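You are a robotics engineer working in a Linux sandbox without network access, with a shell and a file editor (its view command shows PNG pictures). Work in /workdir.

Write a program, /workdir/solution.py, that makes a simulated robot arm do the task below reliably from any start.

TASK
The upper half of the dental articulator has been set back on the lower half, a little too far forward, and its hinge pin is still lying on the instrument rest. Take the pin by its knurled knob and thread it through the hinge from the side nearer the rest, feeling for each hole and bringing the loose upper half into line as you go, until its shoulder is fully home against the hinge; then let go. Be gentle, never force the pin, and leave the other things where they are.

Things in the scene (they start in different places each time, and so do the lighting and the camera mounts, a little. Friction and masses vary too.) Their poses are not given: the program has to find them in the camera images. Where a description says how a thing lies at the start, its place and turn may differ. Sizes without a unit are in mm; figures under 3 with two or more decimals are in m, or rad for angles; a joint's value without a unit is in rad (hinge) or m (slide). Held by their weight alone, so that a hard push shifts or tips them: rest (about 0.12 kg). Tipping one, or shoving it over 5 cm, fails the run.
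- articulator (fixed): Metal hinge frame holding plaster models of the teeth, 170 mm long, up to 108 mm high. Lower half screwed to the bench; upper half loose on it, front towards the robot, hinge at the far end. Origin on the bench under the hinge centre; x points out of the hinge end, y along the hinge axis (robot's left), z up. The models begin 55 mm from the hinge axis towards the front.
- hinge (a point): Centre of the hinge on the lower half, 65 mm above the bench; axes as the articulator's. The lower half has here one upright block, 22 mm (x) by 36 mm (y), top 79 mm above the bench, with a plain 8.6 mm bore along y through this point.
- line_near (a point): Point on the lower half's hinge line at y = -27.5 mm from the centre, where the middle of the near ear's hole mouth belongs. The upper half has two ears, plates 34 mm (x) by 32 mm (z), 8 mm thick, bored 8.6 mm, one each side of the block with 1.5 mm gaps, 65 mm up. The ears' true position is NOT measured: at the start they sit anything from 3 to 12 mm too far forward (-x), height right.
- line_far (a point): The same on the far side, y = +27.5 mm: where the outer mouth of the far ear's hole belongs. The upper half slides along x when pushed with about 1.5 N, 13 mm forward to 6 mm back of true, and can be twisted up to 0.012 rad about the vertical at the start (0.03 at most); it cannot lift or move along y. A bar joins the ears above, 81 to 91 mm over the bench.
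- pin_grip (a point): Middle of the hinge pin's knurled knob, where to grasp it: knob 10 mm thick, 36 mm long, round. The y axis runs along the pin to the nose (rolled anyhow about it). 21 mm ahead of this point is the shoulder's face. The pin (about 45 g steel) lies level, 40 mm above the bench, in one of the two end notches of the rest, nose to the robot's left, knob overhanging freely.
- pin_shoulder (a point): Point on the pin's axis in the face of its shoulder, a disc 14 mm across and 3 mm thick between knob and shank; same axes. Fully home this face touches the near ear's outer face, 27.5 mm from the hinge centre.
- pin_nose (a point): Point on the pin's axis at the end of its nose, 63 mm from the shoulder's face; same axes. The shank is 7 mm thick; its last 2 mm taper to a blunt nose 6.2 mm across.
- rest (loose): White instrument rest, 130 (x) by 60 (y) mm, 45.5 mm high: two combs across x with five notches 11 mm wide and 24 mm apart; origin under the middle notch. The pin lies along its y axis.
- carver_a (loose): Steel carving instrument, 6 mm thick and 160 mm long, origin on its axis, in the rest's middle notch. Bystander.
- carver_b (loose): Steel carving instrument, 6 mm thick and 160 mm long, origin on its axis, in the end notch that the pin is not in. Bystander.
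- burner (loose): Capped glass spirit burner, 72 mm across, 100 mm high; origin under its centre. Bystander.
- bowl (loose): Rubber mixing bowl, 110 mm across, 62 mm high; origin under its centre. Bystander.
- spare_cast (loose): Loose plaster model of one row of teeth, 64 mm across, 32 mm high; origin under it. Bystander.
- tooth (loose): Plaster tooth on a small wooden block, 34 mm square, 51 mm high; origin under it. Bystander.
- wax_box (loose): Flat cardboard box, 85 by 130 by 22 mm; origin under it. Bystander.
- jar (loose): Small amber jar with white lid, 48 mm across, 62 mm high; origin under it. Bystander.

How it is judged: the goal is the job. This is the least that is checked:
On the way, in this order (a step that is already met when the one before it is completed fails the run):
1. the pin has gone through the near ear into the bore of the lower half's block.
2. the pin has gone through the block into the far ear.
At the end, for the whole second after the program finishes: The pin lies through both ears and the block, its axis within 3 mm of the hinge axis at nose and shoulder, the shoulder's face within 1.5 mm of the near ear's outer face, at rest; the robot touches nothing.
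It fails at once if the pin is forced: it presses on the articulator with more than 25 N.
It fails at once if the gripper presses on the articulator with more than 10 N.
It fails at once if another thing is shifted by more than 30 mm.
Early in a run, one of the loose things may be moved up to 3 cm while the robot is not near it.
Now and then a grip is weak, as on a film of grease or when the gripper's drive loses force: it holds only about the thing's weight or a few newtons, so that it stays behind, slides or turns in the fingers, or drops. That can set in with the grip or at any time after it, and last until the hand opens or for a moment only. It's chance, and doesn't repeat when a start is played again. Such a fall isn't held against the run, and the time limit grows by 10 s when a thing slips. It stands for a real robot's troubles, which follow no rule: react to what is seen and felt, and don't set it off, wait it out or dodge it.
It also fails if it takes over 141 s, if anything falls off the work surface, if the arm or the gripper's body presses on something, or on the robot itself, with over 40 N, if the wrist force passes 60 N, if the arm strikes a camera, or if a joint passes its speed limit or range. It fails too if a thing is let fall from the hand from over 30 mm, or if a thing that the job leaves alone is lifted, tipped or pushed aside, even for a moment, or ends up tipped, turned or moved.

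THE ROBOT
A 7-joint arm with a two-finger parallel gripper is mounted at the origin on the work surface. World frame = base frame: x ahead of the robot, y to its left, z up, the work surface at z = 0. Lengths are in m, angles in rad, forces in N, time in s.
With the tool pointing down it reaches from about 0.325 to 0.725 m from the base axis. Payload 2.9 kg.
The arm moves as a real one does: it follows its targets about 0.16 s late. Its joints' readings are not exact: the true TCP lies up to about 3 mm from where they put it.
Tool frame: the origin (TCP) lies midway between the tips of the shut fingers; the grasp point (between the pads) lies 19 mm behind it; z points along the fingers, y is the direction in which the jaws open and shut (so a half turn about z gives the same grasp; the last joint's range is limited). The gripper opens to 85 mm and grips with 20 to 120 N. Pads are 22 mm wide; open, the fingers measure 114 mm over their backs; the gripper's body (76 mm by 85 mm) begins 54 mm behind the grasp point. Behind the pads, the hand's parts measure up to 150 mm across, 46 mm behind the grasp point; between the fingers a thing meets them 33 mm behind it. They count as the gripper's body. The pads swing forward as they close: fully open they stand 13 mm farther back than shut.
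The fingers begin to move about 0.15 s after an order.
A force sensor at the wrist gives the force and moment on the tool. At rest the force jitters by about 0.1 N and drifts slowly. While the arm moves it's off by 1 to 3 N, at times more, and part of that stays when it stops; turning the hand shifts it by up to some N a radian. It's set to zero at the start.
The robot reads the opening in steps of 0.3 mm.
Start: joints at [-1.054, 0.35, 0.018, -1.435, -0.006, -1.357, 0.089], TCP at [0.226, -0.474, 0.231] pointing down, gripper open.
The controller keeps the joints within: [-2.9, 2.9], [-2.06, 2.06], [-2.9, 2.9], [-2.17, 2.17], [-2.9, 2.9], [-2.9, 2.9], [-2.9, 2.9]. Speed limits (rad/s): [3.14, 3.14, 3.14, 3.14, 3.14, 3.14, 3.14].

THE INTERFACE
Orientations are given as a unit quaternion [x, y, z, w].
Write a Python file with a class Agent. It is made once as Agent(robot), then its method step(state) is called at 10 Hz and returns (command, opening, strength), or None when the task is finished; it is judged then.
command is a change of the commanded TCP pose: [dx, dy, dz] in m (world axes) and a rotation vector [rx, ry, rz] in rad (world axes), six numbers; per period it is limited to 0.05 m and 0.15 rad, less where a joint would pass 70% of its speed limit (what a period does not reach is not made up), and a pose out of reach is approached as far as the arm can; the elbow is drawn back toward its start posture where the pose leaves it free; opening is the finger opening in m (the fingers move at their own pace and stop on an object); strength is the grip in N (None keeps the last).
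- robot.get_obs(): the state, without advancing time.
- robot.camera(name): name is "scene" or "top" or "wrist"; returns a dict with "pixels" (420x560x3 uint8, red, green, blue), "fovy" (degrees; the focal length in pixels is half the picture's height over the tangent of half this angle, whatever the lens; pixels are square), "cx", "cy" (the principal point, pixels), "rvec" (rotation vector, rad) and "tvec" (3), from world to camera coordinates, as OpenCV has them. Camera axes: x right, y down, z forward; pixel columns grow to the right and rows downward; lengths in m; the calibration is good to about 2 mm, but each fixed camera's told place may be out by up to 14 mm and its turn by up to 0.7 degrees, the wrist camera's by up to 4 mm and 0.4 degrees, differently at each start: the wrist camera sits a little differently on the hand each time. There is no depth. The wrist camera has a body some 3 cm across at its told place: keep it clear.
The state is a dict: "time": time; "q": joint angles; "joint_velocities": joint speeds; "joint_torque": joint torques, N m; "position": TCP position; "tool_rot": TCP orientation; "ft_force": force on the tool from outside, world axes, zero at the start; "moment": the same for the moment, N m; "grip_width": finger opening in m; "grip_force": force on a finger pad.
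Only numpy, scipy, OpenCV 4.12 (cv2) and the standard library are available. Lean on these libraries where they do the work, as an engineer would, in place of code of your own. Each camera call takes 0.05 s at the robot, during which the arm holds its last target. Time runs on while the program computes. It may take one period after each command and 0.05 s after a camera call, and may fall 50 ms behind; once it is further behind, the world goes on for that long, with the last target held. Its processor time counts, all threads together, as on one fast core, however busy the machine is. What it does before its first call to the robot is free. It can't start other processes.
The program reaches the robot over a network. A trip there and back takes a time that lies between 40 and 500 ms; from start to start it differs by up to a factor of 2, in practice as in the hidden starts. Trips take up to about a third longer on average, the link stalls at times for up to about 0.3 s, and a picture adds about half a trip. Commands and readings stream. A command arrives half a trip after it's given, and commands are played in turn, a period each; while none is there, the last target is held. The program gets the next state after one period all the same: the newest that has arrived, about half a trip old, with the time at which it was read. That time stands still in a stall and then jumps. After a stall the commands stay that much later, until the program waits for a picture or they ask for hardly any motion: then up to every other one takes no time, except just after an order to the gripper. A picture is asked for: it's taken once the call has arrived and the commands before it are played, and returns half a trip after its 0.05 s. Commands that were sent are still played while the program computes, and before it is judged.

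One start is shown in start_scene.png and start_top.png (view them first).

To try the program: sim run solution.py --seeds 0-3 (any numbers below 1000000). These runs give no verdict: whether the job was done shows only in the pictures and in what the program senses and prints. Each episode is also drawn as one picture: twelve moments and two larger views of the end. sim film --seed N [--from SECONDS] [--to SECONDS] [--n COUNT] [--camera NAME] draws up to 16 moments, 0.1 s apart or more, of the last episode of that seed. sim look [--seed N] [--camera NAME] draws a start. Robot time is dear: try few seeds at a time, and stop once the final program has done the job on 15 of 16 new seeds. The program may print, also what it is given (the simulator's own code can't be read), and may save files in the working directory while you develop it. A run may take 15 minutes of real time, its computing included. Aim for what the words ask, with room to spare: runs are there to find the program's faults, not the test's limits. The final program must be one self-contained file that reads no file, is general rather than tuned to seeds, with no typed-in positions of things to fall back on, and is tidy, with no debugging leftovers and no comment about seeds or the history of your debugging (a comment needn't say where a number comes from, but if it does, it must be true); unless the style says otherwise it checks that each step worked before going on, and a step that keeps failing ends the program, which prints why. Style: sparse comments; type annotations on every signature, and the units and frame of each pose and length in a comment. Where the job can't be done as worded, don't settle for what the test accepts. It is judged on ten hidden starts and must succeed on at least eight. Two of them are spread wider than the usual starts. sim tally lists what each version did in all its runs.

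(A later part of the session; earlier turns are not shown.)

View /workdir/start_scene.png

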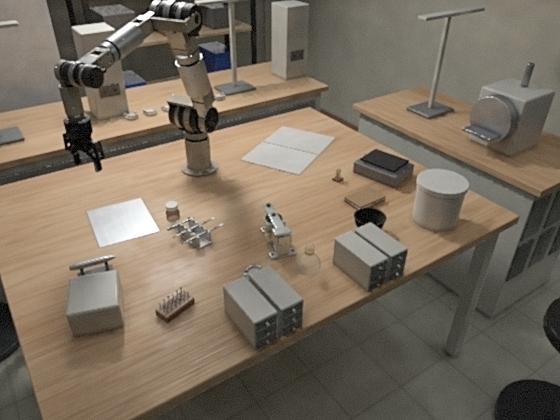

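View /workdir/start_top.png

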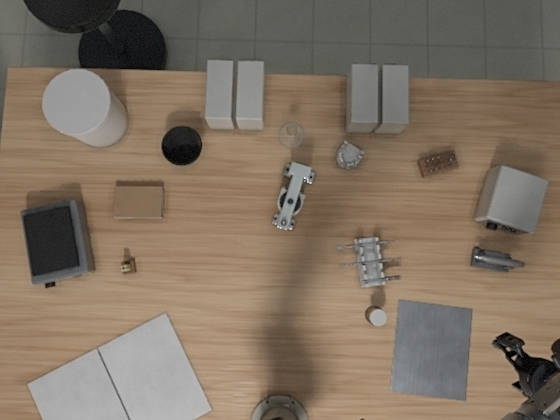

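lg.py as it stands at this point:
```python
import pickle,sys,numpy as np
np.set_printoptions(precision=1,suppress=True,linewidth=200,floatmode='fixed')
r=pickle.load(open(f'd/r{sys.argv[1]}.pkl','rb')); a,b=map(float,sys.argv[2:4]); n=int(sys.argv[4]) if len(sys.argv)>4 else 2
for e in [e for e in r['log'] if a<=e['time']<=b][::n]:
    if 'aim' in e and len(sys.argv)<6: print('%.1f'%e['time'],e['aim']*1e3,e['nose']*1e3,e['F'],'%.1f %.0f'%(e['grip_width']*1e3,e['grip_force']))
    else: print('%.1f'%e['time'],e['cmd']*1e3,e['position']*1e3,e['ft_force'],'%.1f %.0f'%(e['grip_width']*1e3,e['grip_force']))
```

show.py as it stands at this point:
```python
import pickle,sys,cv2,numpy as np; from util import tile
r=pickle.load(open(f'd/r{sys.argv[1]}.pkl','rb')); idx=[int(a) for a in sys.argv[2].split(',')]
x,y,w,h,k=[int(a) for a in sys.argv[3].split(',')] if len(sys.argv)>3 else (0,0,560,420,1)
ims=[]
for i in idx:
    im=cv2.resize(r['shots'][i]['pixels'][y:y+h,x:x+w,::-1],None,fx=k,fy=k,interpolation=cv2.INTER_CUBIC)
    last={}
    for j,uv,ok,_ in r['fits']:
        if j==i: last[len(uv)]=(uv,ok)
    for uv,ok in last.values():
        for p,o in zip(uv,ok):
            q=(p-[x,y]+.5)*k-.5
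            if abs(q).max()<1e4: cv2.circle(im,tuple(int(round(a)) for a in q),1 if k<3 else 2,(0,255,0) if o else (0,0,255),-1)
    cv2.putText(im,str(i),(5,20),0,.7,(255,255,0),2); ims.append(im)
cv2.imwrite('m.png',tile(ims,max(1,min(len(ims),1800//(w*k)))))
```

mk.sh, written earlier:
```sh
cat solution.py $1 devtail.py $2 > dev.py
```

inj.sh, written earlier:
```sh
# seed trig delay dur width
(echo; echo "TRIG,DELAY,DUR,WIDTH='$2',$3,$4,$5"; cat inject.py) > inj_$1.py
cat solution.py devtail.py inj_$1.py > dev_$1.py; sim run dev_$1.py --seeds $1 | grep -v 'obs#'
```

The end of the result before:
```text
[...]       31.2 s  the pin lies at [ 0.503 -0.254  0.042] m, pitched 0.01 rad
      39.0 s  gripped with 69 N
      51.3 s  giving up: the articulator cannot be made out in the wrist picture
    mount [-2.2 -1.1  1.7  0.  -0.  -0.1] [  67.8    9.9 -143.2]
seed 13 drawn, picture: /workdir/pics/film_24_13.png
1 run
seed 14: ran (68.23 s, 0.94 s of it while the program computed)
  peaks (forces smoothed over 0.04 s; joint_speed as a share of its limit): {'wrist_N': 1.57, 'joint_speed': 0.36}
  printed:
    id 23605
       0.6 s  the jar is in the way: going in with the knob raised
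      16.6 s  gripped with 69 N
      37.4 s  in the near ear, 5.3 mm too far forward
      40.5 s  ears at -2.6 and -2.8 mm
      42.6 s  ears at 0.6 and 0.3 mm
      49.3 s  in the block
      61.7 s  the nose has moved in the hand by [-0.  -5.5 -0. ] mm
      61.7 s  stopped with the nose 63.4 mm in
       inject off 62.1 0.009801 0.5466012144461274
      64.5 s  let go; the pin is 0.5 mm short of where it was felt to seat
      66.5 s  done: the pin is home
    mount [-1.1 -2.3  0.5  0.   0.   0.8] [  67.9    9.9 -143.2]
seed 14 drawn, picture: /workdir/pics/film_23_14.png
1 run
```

```bash
cd /workdir; python3 -c "
import pickle,numpy as np
np.set_printoptions(precision=1,suppress=True,linewidth=250)
for k in ('23683',):
 r=pickle.load(open(f'd/r{k}.pkl','rb'))
 print([(i,round(c['st']['time']),round(c['st']['grip_width']*1e3)) for i,c in enumerate(r['shots'])])
 for j,uv,ok,x in r['fits'][-6:]: print(j,len(ok),ok.sum(),x*1e3)
"; python3 lg.py 23683 12 21 3 w; python3 show.py 23683 5,12,13
```

View /workdir/m.png

```text
[(0, 0, 86), (1, 1, 85), (2, 7, 85), (3, 10, 32), (4, 15, 10), (5, 17, 7), (6, 25, 85), (7, 28, 85), (8, 31, 85), (9, 34, 32), (10, 39, 7), (11, 41, 7), (12, 47, 7), (13, 51, 7)]
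12 78 30 [-0.1 -0.   0.   0.   0.8  0.1]
12 78 15 [-0.  0. -0.  3. -0.  0.]
12 152 42 [  0.8  -0.3   1.2   3.6  -1.2 -19.2  -5.4  16.4]
13 78 10 [-0.  -0.2 -0.   0.  -0.   0. ]
13 78 16 [-0.3 -0.   0.   0.   1.4 -0.3]
13 152 24 [-0.6 -1.1 -1.1  0.  -0.3 -0.1  1.4  1.1]
12.1 [ 502.8 -252.4   35.5] [ 503.2 -252.5   44.9] [ 0.7 -0.4 -0.3] 32.1 0
12.4 [ 502.8 -252.4   32.3] [ 503.0 -252.4   39.1] [0.4 0.1 0.1] 32.1 0
12.7 [ 502.8 -252.4   31.0] [ 503.0 -252.3   36.8] [ 0.6 -0.2  0.1] 32.1 0
13.0 [ 502.8 -252.4   31.0] [ 503.0 -252.3   33.6] [0.5 0.1 0.3] 32.1 0
13.3 [ 502.8 -252.4   31.0] [ 503.0 -252.3   31.4] [ 0.5 -0.4  0.3] 32.1 0
13.5 [ 502.8 -252.4   31.0] [ 502.9 -252.3   30.9] [ 0.5 -0.4  0.2] 32.1 0
13.8 [ 502.8 -252.4   31.0] [ 502.8 -252.2   30.7] [ 0.7 -0.2  0.2] 32.1 0
14.2 [ 502.8 -252.4   31.0] [ 502.7 -252.1   30.6] [ 0.5 -0.2  0.2] 32.1 0
14.5 [ 502.8 -252.4   31.4] [ 502.6 -252.1   30.6] [ 0.6 -0.2  1.0] 7.1 69
15.5 [ 502.8 -252.4   35.8] [ 502.9 -252.2   30.6] [ 0.7 -0.1 -0.3] 9.5 8
15.8 [ 502.8 -252.4   39.0] [ 502.9 -252.1   30.8] [ 0.7 -0.1 -0.3] 9.5 8
16.1 [ 502.8 -252.4   39.0] [ 502.2 -251.8   31.4] [ 0.6 -0.0 -0.3] 9.5 8
16.4 [ 502.8 -252.4   39.0] [ 502.8 -252.0   36.9] [ 0.6  0.0 -0.3] 9.5 8
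16.7 [ 502.8 -252.4   38.5] [ 502.9 -252.3   38.6] [ 0.7  0.0 -0.5] 7.1 70
17.8 [ 502.8 -252.4   33.7] [ 502.9 -252.2   38.9] [ 0.7 -0.2 -0.7] 7.1 70
18.1 [ 502.8 -252.4   32.0] [ 502.8 -252.2   38.9] [ 0.9 -0.1 -0.5] 7.1 70
18.4 [ 502.8 -252.4   32.0] [ 504.1 -253.3   38.7] [ 0.3  0.2 -0.7] 7.1 70
18.7 [ 502.8 -252.4   32.0] [ 504.5 -253.6   35.1] [ 0.3 -0.6  2.7] 7.1 70
19.0 [ 502.8 -252.4   32.0] [ 503.8 -253.2   33.4] [ 0.3 -1.2  4.7] 7.1 70
19.3 [ 502.8 -252.4   32.0] [ 503.5 -253.1   33.1] [ 0.1 -1.7  5.9] 7.1 71
19.6 [ 502.8 -252.4   32.0] [ 503.4 -253.1   33.1] [ 0.2 -1.4  5.8] 7.1 71
19.9 [ 502.8 -252.4   32.0] [ 503.4 -253.0   33.0] [ 0.5 -0.8  4.9] 8.6 32
20.2 [ 502.8 -252.4   32.0] [ 502.6 -253.9   31.0] [ 0.7 -0.3 -0.1] 32.1 0
20.5 [ 502.8 -252.4   41.3] [ 502.7 -253.6   31.1] [ 0.8 -0.1 -0.1] 32.1 0
20.8 [ 502.8 -252.4   65.8] [ 502.5 -252.9   31.2] [ 0.7 -0.4 -0.2] 32.1 0
```

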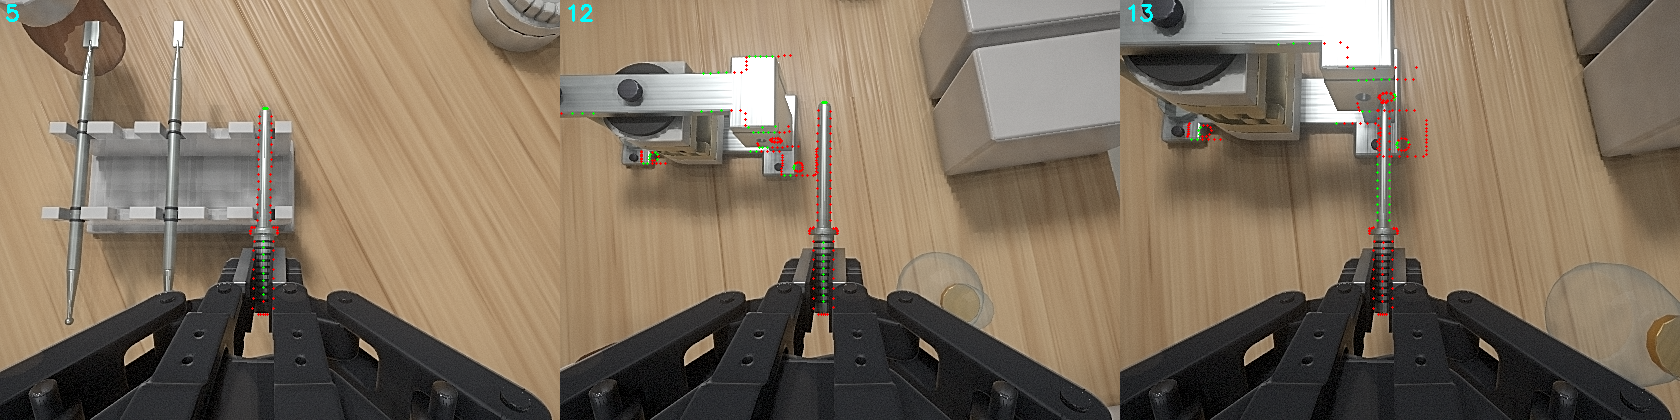

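```bash
cd /workdir && cat -n solution.py | sed -n 1,480p
```

```bash
cd /workdir && cat -n solution.py | sed -n 480,1000p
```

```bash
cd /workdir && cat devtail.py mk.sh inj.sh ed.py util.py show.py lg.py ba.py; ls -t d | head -50
```

```text
     1	"""Thread the hinge pin of a dental articulator, guided by the wrist camera and by touch.
     2	
     3	Units: m, rad, N, s. Model shapes are written in mm and scaled by MM. Frames:
     4	  world  the robot's base, as the joint readings have it
     5	  tool   at the TCP, z along the fingers, y between the jaws, the camera on the +x side
     6	  pin    at the middle of the knob, y towards the nose, z on the upper side
     7	  base   on the bench under the hinge centre, x out of the hinge end, y along the hinge, z up
     8	  mouth  axes of base, at the point where the near ear's hole mouth belongs; y is depth of insertion
     9	"""
    10	from __future__ import annotations
    11	
    12	from collections.abc import Callable, Generator, Sequence
    13	from dataclasses import dataclass
    14	from typing import Any, TypeVar
    15	
    16	import cv2
    17	import numpy as np
    18	from scipy.ndimage import correlate1d, map_coordinates
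    19	from scipy.optimize import least_squares
    20	from scipy.spatial.transform import Rotation
    21	
    22	cv2.setNumThreads(1)
    23	
    24	T = TypeVar("T")
    25	Array = np.ndarray
    26	Command = tuple[Array, float, float]
    27	Steps = Generator[Command, None, T]
    28	Patch = tuple[float, float, float, float, float]
    29	
    30	MM = 1e-3
    31	PERIOD = 0.1
    32	X, Y, Z = np.eye(3)
    33	
    34	NOSE = 84 * MM * Y                        # pin frame, m
    35	MOUTH = np.array([0, -27.5, 65]) * MM     # base frame, m
    36	EAR_Y = 23.5 * MM                         # base frame, m: middle of either ear
    37	PLAY = 1.3 * MM                           # m each way: the shank's room in a hole plus the give of the grip
    38	REST_HEIGHT, BENCH_HEIGHT = 40 * MM, 8 * MM   # world z of the knob's axis, m
    39	BENCH_PITCH = -0.06                       # rad: the pin lying on its shoulder and nose
    40	CARRY_HEIGHT = 0.15                       # world z of the knob, m
    41	
    42	# Depths of the nose (mouth frame y, m).
    43	STANDOFF, IN_EAR, BLOCK_FACE, IN_BLOCK, FAR_FACE, HOME = np.array([-8, 5.5, 9.5, 15, 47, 63]) * MM
    44	
    45	GOOD_FIT = 0.62                           # rating above which a fit of the pin is believed
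    46	
    47	WIDE, AJAR, SHUT = 0.085, 0.032, 0.0      # finger openings, m
    48	GRIP, SOFT_GRIP = 70.0, 20.0              # N
    49	TOUCH, SIDE_LOAD = 3.0, 6.0               # N along and across the pin at which a push stops
    50	
    51	
    52	class Failure(Exception):
    53	    """A step cannot be completed."""
    54	
    55	
    56	class Slip(Exception):
    57	    """The pin is no longer held as it was."""
    58	
    59	
    60	def unit(v: Array) -> Array:
    61	    return v / np.linalg.norm(v, axis=-1, keepdims=True)
    62	
    63	
    64	def turn(rotvec: Array) -> Array:
    65	    return cv2.Rodrigues(np.asarray(rotvec, float))[0]
    66	
    67	
    68	def wrap(angle: float) -> float:
    69	    return (angle + np.pi) % (2 * np.pi) - np.pi
    70	
    71	
    72	def bearing(v: Array) -> float:
    73	    return float(np.arctan2(v[1], v[0]))
    74	
    75	
    76	@dataclass(frozen=True)
    77	class Pose:
    78	    """A child frame in its parent: origin p (m) and rotation matrix r."""
    79	
    80	    p: Array
    81	    r: Array
    82	
    83	    def __matmul__(self, other: Pose) -> Pose:
    84	        return Pose(self.at(other.p), self.r @ other.r)
    85	
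    86	    def inv(self) -> Pose:
    87	        return Pose(-self.r.T @ self.p, self.r.T)
    88	
    89	    def at(self, points: Array) -> Array:
    90	        return self.p + points @ self.r.T
    91	
    92	    def shifted(self, shift: Array) -> Pose:
    93	        """Moved by shift (m, parent axes)."""
    94	        return Pose(self.p + shift, self.r)
    95	
    96	    def nudged(self, x: Array) -> Pose:
    97	        """Moved by x[:3] (m) and turned by x[3:6] (rad), in its own axes."""
    98	        return self @ Pose(x[:3], turn(x[3:6]))
    99	
   100	
   101	def pin_pose(p: Array, heading: float, pitch: float) -> Pose:
   102	    """Pin in the world: knob at p (m), nose towards heading and raised by pitch (rad)."""
   103	    return Pose(p, turn(Z * (heading - np.pi / 2)) @ turn(X * pitch))
   104	
   105	
   106	def pitch_of(pin: Pose) -> float:
   107	    return float(np.arcsin(pin.r[2, 1]))
   108	
   109	
   110	def reachable_heading(pin: Pose) -> float:
   111	    """The heading of pin (world), held to the last joint's range; closing jaws turn the pin the rest."""
   112	    return bearing(pin.p) + float(np.clip(wrap(bearing(pin.r[:, 1]) - bearing(pin.p)), -2.6, 2.6))
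   113	
   114	
   115	def grasp_pose(lean: float, depth: float) -> Pose:
   116	    """Tool in the pin frame: leaning back from the nose by lean (rad), tips depth (m) past the axis."""
   117	    r = turn(X * lean) @ np.c_[Y, X, -Z]
   118	    return Pose(-3 * MM * Y + depth * r[:, 2], r)
   119	
   120	
   121	# Leaning back lets the camera see the nose and the ear's face together.
   122	FREE_GRASP = grasp_pose(0.4, 10 * MM)
   123	# This one reaches hardly lower than the pin itself.
   124	SHALLOW_GRASP = grasp_pose(0.25, 3.8 * MM)
   125	
   126	
   127	class View:
   128	    """One picture, with the camera's pose in the world."""
   129	
   130	    def __init__(self, shot: dict[str, Any], mount_error: Array) -> None:
   131	        """mount_error: the camera's true pose in its told frame, as a shift (m) and a rotation vector (rad)."""
   132	        rgb = shot["pixels"].astype(np.float32)
   133	        light, warmth = rgb.mean(axis=2), rgb[..., 0] - rgb[..., 2]
   134	        saturation = warmth / (light + 10)
   135	        # Each channel is scaled by the wooden bench, which fills most of any picture.
   136	        self.light, self.warmth, saturation = (
   137	            c / np.float32(np.percentile(c[::4, ::4], 70)) for c in (light, warmth, saturation))
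   138	        self.grey = np.clip(1.5 - 2 * saturation, 0, 1)
   139	        self.focal = rgb.shape[0] / 2 / np.tan(np.radians(shot["fovy"]) / 2)
   140	        self.centre = np.array([shot["cx"], shot["cy"]])
   141	        self.told = Pose(np.asarray(shot["tvec"], float), turn(shot["rvec"])).inv()
   142	        self.pose = self.told.nudged(mount_error)
   143	
   144	    def project(self, points: Array) -> Array:
   145	        """World points (m) to pixels."""
   146	        local = (points - self.pose.p) @ self.pose.r
   147	        return self.centre + self.focal * local[..., :2] / np.maximum(local[..., 2:], MM)
   148	
   149	    def greyness(self, points: Array) -> Array:
   150	        return map_coordinates(self.grey, self.project(points).T[::-1], order=1)
   151	
   152	    def plan(self, image: Array, centre: Array, half: float, scale: float) -> Array:
   153	        """The level square centre +- half (world, m) at scale m per pixel; columns along x, rows along y."""
   154	        square = np.array([[-1, -1, 0], [1, -1, 0], [1, 1, 0], [-1, 1, 0]]) * 0.02
   155	        warp = cv2.getPerspectiveTransform(np.float32((square[:, :2] + half) / scale),
   156	                                           np.float32(self.project(centre + square)))
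   157	        size = round(2 * half / scale) + 1
   158	        return cv2.warpPerspective(image, warp, (size, size), flags=cv2.INTER_LINEAR | cv2.WARP_INVERSE_MAP,
   159	                                   borderValue=0.5)
   160	
   161	
   162	# Plan templates: (x0, x1, y0, y1) in mm in the thing's frame and a weight, painted in order.
   163	ARTICULATOR_PLAN = [(-173, 29, -26, 26, -1), (-29, 29, -38, 38, -1), (-125, -50, -38, 38, 0), (17, 25, -20, 20, 0),
   164	                    (-161, -17, -15, 15, 1), (-17, 17, -27.5, 27.5, 1)]
   165	REST_PLAN = [(-88, 88, -52, 52, -1), (-70, 70, -35, 35, 0), (-63, 63, -28, 28, 1)]
   166	JAR_PLAN = [(-36, 36, -36, 36, -1), (-25, 25, -25, 25, 0), (-20, 20, -11, 11, 1), (-11, 11, -20, 20, 1)]
   167	KNOB_PLAN = [(-3.5, 3.5, -14, 16, 1)] + [(-3.5, 3.5, y - 0.6, y + 0.6, -1) for y in np.arange(-12.5, 15, 3)]
   168	
   169	
   170	def search_plan(view: View, image: Array, patches: Sequence[Patch], centre: Array, half: float, scale: float,
   171	                yaws: Array) -> tuple[float, Pose]:
   172	    """Best contrast of a template in the square centre +- half (world, m), and its world pose."""
   173	    plan = view.plan(image, centre, half, scale)
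   174	    radius = max(np.hypot(max(-x0, x1), max(-y0, y1)) for x0, x1, y0, y1, _ in patches)
   175	    fine = 4
   176	    n = int(np.ceil(radius * MM / scale))
   177	    ticks = (np.arange((2 * n + 1) * fine) - ((2 * n + 1) * fine - 1) / 2) * scale / MM / fine
   178	    weights = np.zeros((len(ticks), len(ticks)), np.float32)
   179	    for x0, x1, y0, y1, weight in patches:
   180	        weights[np.ix_((ticks >= y0) & (ticks <= y1), (ticks >= x0) & (ticks <= x1))] = weight
   181	    weights = np.where(weights > 0, weights / np.sum(weights > 0), weights / np.sum(weights < 0))
   182	    weights = cv2.resize(weights.astype(np.float32), (2 * n + 1,) * 2, interpolation=cv2.INTER_AREA) * fine ** 2
   183	    hits = []
   184	    for yaw in yaws:
   185	        kernel = cv2.warpAffine(weights, cv2.getRotationMatrix2D((n, n), -np.degrees(yaw), 1), weights.shape)
   186	        _, score, _, cell = cv2.minMaxLoc(cv2.filter2D(plan, -1, kernel, borderType=cv2.BORDER_REPLICATE))
   187	        hits.append((score, Pose(centre + np.r_[np.array(cell) * scale - half, 0], turn(Z * yaw))))
   188	    return max(hits, key=lambda hit: hit[0])
   189	
   190	
   191	# An edge sample is a row: point (m), direction along the edge, direction across it, kind.
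   192	GREY_TO_WOOD, DARK_TO_LIGHT, DARK_LINE = range(3)
   193	
   194	
   195	def edge(points: Array, along: Array, across: Array, kind: int = GREY_TO_WOOD) -> Array:
   196	    """Samples at points (mm)."""
   197	    n = len(points)
   198	    return np.c_[points * MM, np.broadcast_to(along, (n, 3)), np.broadcast_to(across, (n, 3)), np.full(n, kind)]
   199	
   200	
   201	def line(a: Sequence[float], b: Sequence[float], across: Array, count: int, kind: int = GREY_TO_WOOD) -> Array:
   202	    """Samples from a to b (mm)."""
   203	    return edge(np.linspace(a, b, count), unit(np.subtract(b, a)), across, kind)
   204	
   205	
   206	def circle(centre: Sequence[float], radius: float, u: Array, v: Array, count: int, kind: int = GREY_TO_WOOD) -> Array:
   207	    """Samples on a circle (mm) in the plane of u and v."""
   208	    angle = np.linspace(0, 2 * np.pi, count, endpoint=False)[:, None]
   209	    across = np.cos(angle) * u + np.sin(angle) * v
   210	    return edge(centre + radius * across, np.cos(angle) * v - np.sin(angle) * u, across, kind)
   211	
   212	
   213	def placed(edges: Array, pose: Pose) -> Array:
   214	    return np.c_[pose.at(edges[:, :3]), edges[:, 3:6] @ pose.r.T, edges[:, 6:9] @ pose.r.T, edges[:, 9]]
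   215	
   216	
   217	# Tool frame: the tips of the open pads.
   218	FINGER_EDGES = np.vstack([part for s in (1, -1) for part in (
   219	    line((7.5, s * 43, -13), (-8, s * 43, -13), -s * Y, 10, DARK_TO_LIGHT),
   220	    line((10.2, s * 44.2, -13), (10.2, s * 45.8, -13), X, 8, DARK_TO_LIGHT))])
   221	
   222	# Base frame, seen from the near side. Level faces look grey, upright ones mirror the wood;
   223	# the figures are where the bevelled edges appear in the picture.
   224	UPPER_EDGES = np.vstack([
   225	    line((-14, -27.1, 90.2), (14, -27.1, 90.2), -Y, 4), line((-15, 26.8, 90.2), (15, 26.8, 90.2), Y, 8),
   226	    line((-16.6, 17, 90.2), (-16.6, 26, 90.2), -X, 4), line((-16.6, -17, 90.2), (-16.6, -26, 90.2), -X, 3),
   227	    line((-20, 14.5, 90.2), (-48, 14.5, 90.2), Y, 6), line((-157.8, -13, 90.2), (-157.8, 5, 90.2), -X, 6),
   228	    line((-20, -14.5, 90.2), (-48, -14.5, 90.2), -Y, 5), line((-125, -14.5, 90.2), (-155, -14.5, 90.2), -Y, 5),
   229	    line((-15, -27.5, 49.1), (15, -27.5, 49.1), Z, 8), line((-16.8, -27.5, 50), (-16.8, -27.5, 58), X, 3),
   230	    line((-13, -27.5, 81.6), (13, -27.5, 81.6), Z, 8, DARK_LINE),
   231	    circle((0, -27.5, 65), 4.05, X, Z, 12), circle((0, -27.5, 65), 4.5, X, Z, 12, DARK_TO_LIGHT)])
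   232	LOWER_EDGES = np.vstack([
   233	    line((-16, -41.7, 7), (12, -41.7, 7), -Y, 6), circle((-2.5, -34.1, 10.1), 4.45, X, Y, 14, DARK_TO_LIGHT),
   234	    line((14.3, -40, 7), (14.3, -15, 7), X, 10), line((-18.8, -40, 7), (-18.8, -21, 7), -X, 8),
   235	    line((-50, -17.2, 7), (-22, -17.2, 7), -Y, 6), circle((-142.6, -23.6, 10.1), 4.3, X, Y, 10, DARK_TO_LIGHT),
   236	    line((-154, -29.1, 7), (-133, -29.1, 7), -Y, 6), line((-156.6, -27, 7), (-156.6, -17, 7), -X, 8)])
   237	
   238	# Rows of pin_edges.
   239	SHANK, KNOB, SHOULDER, TIP, BUTT, RINGS = (
   240	    slice(a, b) for a, b in ((0, 30), (30, 46), (46, 58), (58, 63), (63, 68), (68, 78)))
   241	
   242	
   243	def only(*parts: slice) -> Array:
   244	    """Mask over the rows of pin_edges."""
   245	    return np.isin(np.arange(RINGS.stop), np.r_[parts])
   246	
   247	
   248	def pin_edges(eye: Array) -> Array:
   249	    """The pin's outline and rings (pin frame) as seen from eye (pin frame, m)."""
   250	    up = unit(eye * [1, 0, 1])
   251	    side = np.cross(Y, up)
   252	    # The rim of a round steel part mirrors the bench, so it looks a little thinner than it is.
   253	    parts = [line(s * radius + Y * y0, s * radius + Y * y1, s, count)
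   254	             for radius, y0, y1, count in ((3.2, 25, 81, 15), (4.7, -16, 15, 8)) for s in (side, -side)]
   255	    for s in (side, -side):
   256	        parts += [line(s * 6.7 + Y * 18.8, s * 6.7 + Y * 20.2, s, 3),
   257	                  line(s * 4.6 + up * 5.3 + Y * 21, s * 6.2 + up * 3.2 + Y * 21, Y, 3)]
   258	    angle = np.linspace(-0.4, 0.4, 5)[:, None]
   259	    for y, radius, outward in ((84, 3.1, Y), (-18, 5, -Y)):
   260	        parts.append(edge(y * Y + radius * (np.cos(angle) * up + np.sin(angle) * side), side, outward))
   261	    parts.append(edge(np.arange(14.5, -13, -3)[:, None] * Y + 5 * up, side, Y, DARK_LINE))
   262	    return np.vstack(parts)
   263	
   264	
   265	def find_edges(view: View, edges: Array, reach: float) -> tuple[Array, Array, Array]:
   266	    """For each sample (world): the best edge within reach (pixels), its normal, its strength (0: none)."""
   267	    uv = view.project(edges[:, :3])
   268	    along, across = (view.project(edges[:, :3] + edges[:, k:k + 3] * 1e-4) - uv for k in (3, 6))
   269	    along = unit(along + 1e-12)
   270	    normal = along[:, ::-1] * [1, -1]
   271	    normal *= np.sign(np.sum(normal * across, axis=1, keepdims=True))
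   272	    steps = np.arange(-reach - 3, reach + 3.01, 0.5)
   273	    grid = (uv[:, None, None] + steps[:, None, None] * normal[:, None, None]
   274	            + np.array([[-1], [0], [1]]) * along[:, None, None])
   275	    warmth, light = (map_coordinates(image, [grid[..., 1], grid[..., 0]], order=1, cval=np.nan).mean(axis=2)
   276	                     for image in (view.warmth, view.light))
   277	    # Colour is blurrier than brightness, so its step is taken over a wider span.
   278	    kernels = ((warmth, np.array([-1, -1, -1, -1, 0, 0, 0, 1, 1, 1, 1]) / 4),
   279	               (light, np.array([-1, -1, 0, 0, 0, 1, 1]) / 2), (light, np.array([1, 0, 0, -2, 0, 0, 1]) / 2))
   280	    responses = np.nan_to_num([correlate1d(profiles, kernel)[:, 5:-5] for profiles, kernel in kernels])
   281	    rows = np.arange(len(edges))
   282	    response = responses[edges[:, 9].astype(int), rows]
   283	    steps, inner = steps[6:-6], response[:, 1:-1]
   284	    peak = (inner >= response[:, 2:]) & (inner > response[:, :-2])
   285	    best = np.argmax(peak * inner * (1 - 0.4 * (steps / reach) ** 2), axis=1)
   286	    low, top, high = (response[rows, best + k] for k in range(3))
   287	    found = peak[rows, best] & (top > 0.16)
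   288	    offset = steps[best] + 0.25 * (high - low) / np.maximum(2 * top - low - high, 1e-6)
   289	    return uv + np.where(found, offset, 0)[:, None] * normal, normal, found * top
   290	
   291	
   292	def fit(view: View, model: Callable[[Array], Array], sigma: Array, reaches: Sequence[float],
   293	        usable: Array | bool = True) -> tuple[Array, Array]:
   294	    """Parameters (prior 0 +- sigma) that lay model's edges on the picture's, and which samples agree."""
   295	    def misses(x: Array) -> Array:
   296	        return np.sum((view.project(model(x * sigma)[:, :3]) - target) * normal, axis=1)
   297	
   298	    def residuals(x: Array) -> Array:
   299	        return np.r_[1.5 * np.arctan(misses(x)[found] / max(1.0, reach / 2.5)), x]
   300	
   301	    x = np.zeros(len(sigma))
   302	    for reach in reaches:
   303	        target, normal, strength = find_edges(view, model(x * sigma), reach)
   304	        found = (strength > 0) & usable
   305	        x = least_squares(residuals, x, max_nfev=6).x
   306	    return x * sigma, found & (np.abs(misses(x)) < 1.0)
   307	
   308	
   309	def seen_pin(view: View, pin: Pose) -> Array:
   310	    return placed(pin_edges(pin.inv().at(view.pose.p)), pin)
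   311	
   312	
   313	def knob_support(view: View, pin: Pose) -> float:
   314	    """How well the picture bears out the knob of pin (world); its two ends tell one ring from the next."""
   315	    strength = np.minimum(find_edges(view, seen_pin(view, pin), 1.5)[2], 0.5)
   316	    return float(strength[RINGS].sum() + 0.6 * strength[BUTT].sum() + 0.3 * strength[SHOULDER].sum())
   317	
   318	
   319	def fit_pin(view: View, pin: Pose, sigma: Sequence[float], reaches: Sequence[float],
   320	            usable: Array | bool = True) -> tuple[Pose, Array]:
   321	    """Refine pin (world). sigma: sideways, lengthways, up (m), pitch, heading (rad)."""
   322	    def moved(x: Array) -> Pose:
   323	        return pin.nudged(np.insert(x[:5], 4, 0))
   324	
   325	    # How thick the pin looks depends on the light, so that is fitted too.
   326	    shape = pin_edges(pin.inv().at(view.pose.p))
   327	    swell = np.zeros_like(shape)
   328	    swell[:KNOB.stop, :3] = shape[:KNOB.stop, 6:9]
   329	    x, agree = fit(view, lambda x: placed(shape + swell * x[5], moved(x)), np.r_[sigma, 0.5 * MM], reaches, usable)
   330	    return moved(x), agree
   331	
   332	
   333	def along_shank(view: View, pin: Pose, span: float) -> Pose:
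   334	    """Swing pin (world) about its knob, by up to span (rad), to lie along the shank's long highlights."""
   335	    def sharpness(pose: Pose) -> float:
   336	        profile = np.median(map_coordinates(view.light, view.project(pose.at(strip)).T[::-1], order=1), axis=1)
   337	        return float(np.abs(np.diff(profile)).sum())
   338	
   339	    strip = (np.arange(24, 80, 2)[:, None, None] * Y + np.arange(-5, 5.1, 0.5)[:, None] * X) * MM
   340	    return max((pin.nudged(np.r_[0, 0, 0, 0, 0, a]) for a in np.arange(-span, span, 0.008)), key=sharpness)
   341	
   342	
   343	def fit_loose_pin(view: View, pin: Pose) -> tuple[Pose, float]:
   344	    """Refine pin (world) except for its pitch, which one picture hardly shows, and rate the fit from 0 to 1."""
   345	    pitch = pitch_of(pin)
   346	    ends = np.abs(pin_edges(Z)[:, 1] - 45 * MM) > 27 * MM
   347	    for span in (0.3, 0.06):
   348	        pin, _ = fit_pin(view, pin, (0.005, 1e-5, 1e-5, 1e-4, 0.02), (10, 5), only(KNOB))
   349	        pin = along_shank(view, pin, span)
   350	        pin, _ = fit_pin(view, pin, (0.001, 0.008, 0.008, 1e-4, 1e-4), (14, 6), only(TIP, BUTT))
   351	        pin = pin_pose(pin.p, bearing(pin.r[:, 1]), pitch)
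   352	        pin, agree = fit_pin(view, pin, (0.002, 0.002, 0.006, 1e-4, 0.02), (4, 2), ends)
   353	    return pin, float(np.mean([agree[part].mean() for part in (KNOB, TIP, BUTT, RINGS)]))
   354	
   355	
   356	def find_pin(view: View, centre: Array, half: float, heights: Sequence[float], yaws: Array) -> Pose | None:
   357	    """The pin (world), by the rings on its knob, in the square centre +- half (m) at one of heights (m)."""
   358	    image = np.minimum(view.light, 1.2) * cv2.blur(view.grey, (5, 5))
   359	    knobs = [search_plan(view, image, KNOB_PLAN, np.r_[centre[:2], height + 5 * MM], half, 0.6 * MM, yaws)
   360	             for height in heights]
   361	    for _, knob in sorted(knobs, key=lambda hit: -hit[0]):
   362	        axis = knob.p - unit(view.pose.p - knob.p) * 5 * MM
   363	        fits = [fit_loose_pin(view, Pose(axis, knob.r @ turn(Z * flip))) for flip in (0, np.pi)]
   364	        pin, rating = max(fits, key=lambda hit: hit[1])
   365	        if rating > GOOD_FIT:
   366	            return pin
   367	    return None
   368	
   369	
   370	def triangulate_pin(sightings: Sequence[tuple[View, Pose]]) -> Pose:
   371	    """The pin (world) from the rays to its knob and nose in several views."""
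   372	    ends = []
   373	    for point in (np.zeros(3), NOSE):
   374	        rays = [unit(pin.at(point) - view.pose.p) for view, pin in sightings]
   375	        across = [np.eye(3) - np.outer(ray, ray) for ray in rays]
   376	        ends.append(np.linalg.solve(sum(across), sum(a @ view.pose.p for a, (view, _) in zip(across, sightings))))
   377	    axis = unit(ends[1] - ends[0])
   378	    return pin_pose(ends[0], bearing(axis), float(np.arcsin(axis[2])))
   379	
   380	
   381	@dataclass(frozen=True)
   382	class Articulator:
   383	    base: Pose            # in the world
   384	    slide: float          # m: upper half along base x
   385	    twist: float          # rad: upper half about base z
   386	
   387	    def edges(self) -> Array:
   388	        upper = self.base @ Pose(X * self.slide, turn(Z * self.twist))
   389	        return np.vstack([placed(UPPER_EDGES, upper), placed(LOWER_EDGES, self.base)])
   390	
   391	    def mouth(self) -> Pose:
   392	        """The mouth frame in the world, levelled."""
   393	        return Pose(self.base.at(MOUTH), turn(Z * bearing(self.base.r[:, 0])))
   394	
   395	    def near_ear(self) -> float:
   396	        """Base x of the near ear's hole (m)."""
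   397	        return self.slide + self.twist * EAR_Y
   398	
   399	    def far_ear(self) -> float:
   400	        """Base x of the far ear's hole (m)."""
   401	        return self.slide - self.twist * EAR_Y
   402	
   403	
   404	def fit_articulator(view: View, guess: Articulator, sigma: Sequence[float], reaches: Sequence[float],
   405	                    pin: Pose | None) -> tuple[Articulator, int]:
   406	    """Refine guess, leaving out what pin (world) hides, and count the samples that agree.
   407	
   408	    sigma: place, height (m), tilt, yaw (rad), slide (m), twist (rad).
   409	    """
   410	    def moved(x: Array) -> Articulator:
   411	        hinge = Pose(65 * MM * Z, np.eye(3))
   412	        return Articulator((guess.base @ hinge).nudged(x) @ hinge.inv(), guess.slide + x[6], guess.twist + x[7])
   413	
   414	    usable: Array | bool = True
   415	    if pin is not None:
   416	        showing = np.clip(-guess.mouth().inv().at(pin.p)[1], 0.02, NOSE[1])
   417	        axis = view.project(pin.at(np.linspace(-0.02, showing, 60)[:, None] * Y))
   418	        usable = np.linalg.norm(view.project(guess.edges()[:, :3])[:, None] - axis, axis=2).min(axis=1) > 9
   419	    x, agree = fit(view, lambda x: moved(x).edges(), np.repeat(sigma, (2, 1, 2, 1, 1, 1)), reaches, usable)
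   420	    return moved(x), int(agree.sum())
   421	
   422	
   423	def track_pin(view: View, pin: Pose, free: bool) -> Pose:
   424	    """Where the gripped pin (world) has got to. Unless its nose is free it can only have slid."""
   425	    slides = np.arange(-13, 7) * MM
   426	    supports = [knob_support(view, pin.shifted(pin.r[:, 1] * slide)) - abs(slide) / 0.012 for slide in slides]
   427	    pin = pin.shifted(pin.r[:, 1] * slides[np.argmax(supports)])
   428	    pin, agree = fit_pin(view, pin, (1e-5, 0.002, 1e-5, 1e-4, 1e-4), (2, 2), only(RINGS))
   429	    if agree[RINGS].sum() < 3:
   430	        raise Slip("the knob is not where it was gripped")
   431	    if not free:
   432	        return pin
   433	
   434	    # Only sides with a partner opposite say where the axis is.
   435	    sides = find_edges(view, seen_pin(view, pin), 7)[2][SHANK].reshape(2, -1).all(axis=0)
   436	    if sides.sum() >= 6:
   437	        usable = only(SHANK)
   438	        usable[SHANK] = np.tile(sides, 2)
   439	        pin, _ = fit_pin(view, pin, (3e-4, 1e-5, 1e-5, 1e-4, 0.004), (7, 3), usable)
   440	
   441	    # A pin whose nose has sunk looks shorter.
   442	    along = (np.arange(26, 83, 0.5)[:, None] * Y + 3 * Z) * MM
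   443	    bare = along[view.greyness(pin.at(along)) < 0.4]
   444	    if len(bare):
   445	        pitches = np.arange(-1.2, 0, 0.01)
   446	        tips = view.project(np.array([pin.nudged(np.r_[0, 0, 0, a, 0, 0]).at(NOSE + 3 * MM * Z) for a in pitches]))
   447	        pitch = pitches[np.argmin(np.linalg.norm(tips - view.project(pin.at(bare[0])), axis=1))]
   448	        if pitch < -0.2:
   449	            raise Slip("the pin has turned in the fingers")
   450	        pin = pin.nudged(np.r_[0, 0, 0, pitch, 0, 0])
   451	    around = np.array([[-8, -2, 0], [8, -2, 0], [-2, 2.5, 3], [2, 2.5, 3]]) * MM
   452	    if view.greyness(pin.at(NOSE + around)).max() < 0.4:
   453	        pin, _ = fit_pin(view, pin, (1e-5, 0.001, 1e-5, 0.05, 1e-4), (2, 2), only(TIP, RINGS))
   454	    elif len(bare):
   455	        raise Slip("the nose has sunk")
   456	    return pin
   457	
   458	
   459	class Arm:
   460	    """Motion and sensing. All poses are of the tool in the world."""
   461	
   462	    def __init__(self, robot: Any) -> None:
   463	        self.robot = robot
   464	        self.state: dict[str, Any] = {}
   465	        self.target = Pose(np.zeros(3), np.eye(3))
   466	        self.mount = Pose(np.zeros(3), np.eye(3))     # camera in the tool frame, as told
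   467	        self.mount_error = np.zeros(6)                # see View
   468	        self.force_zero = np.zeros(3)
   469	        self.opening, self.strength = WIDE, GRIP
   470	        self.holding = False
   471	
   472	    def pose(self) -> Pose:
   473	        return Pose(np.array(self.state["position"]), Rotation.from_quat(self.state["tool_rot"]).as_matrix())
   474	
   475	    def force(self) -> Array:
   476	        """Force on the tool since the last tare (N, world axes)."""
   477	        return self.state["ft_force"] - self.force_zero
   478	
   479	    def look(self) -> tuple[View, Pose]:
   480	        """A wrist picture and the tool's pose when it was taken."""
```

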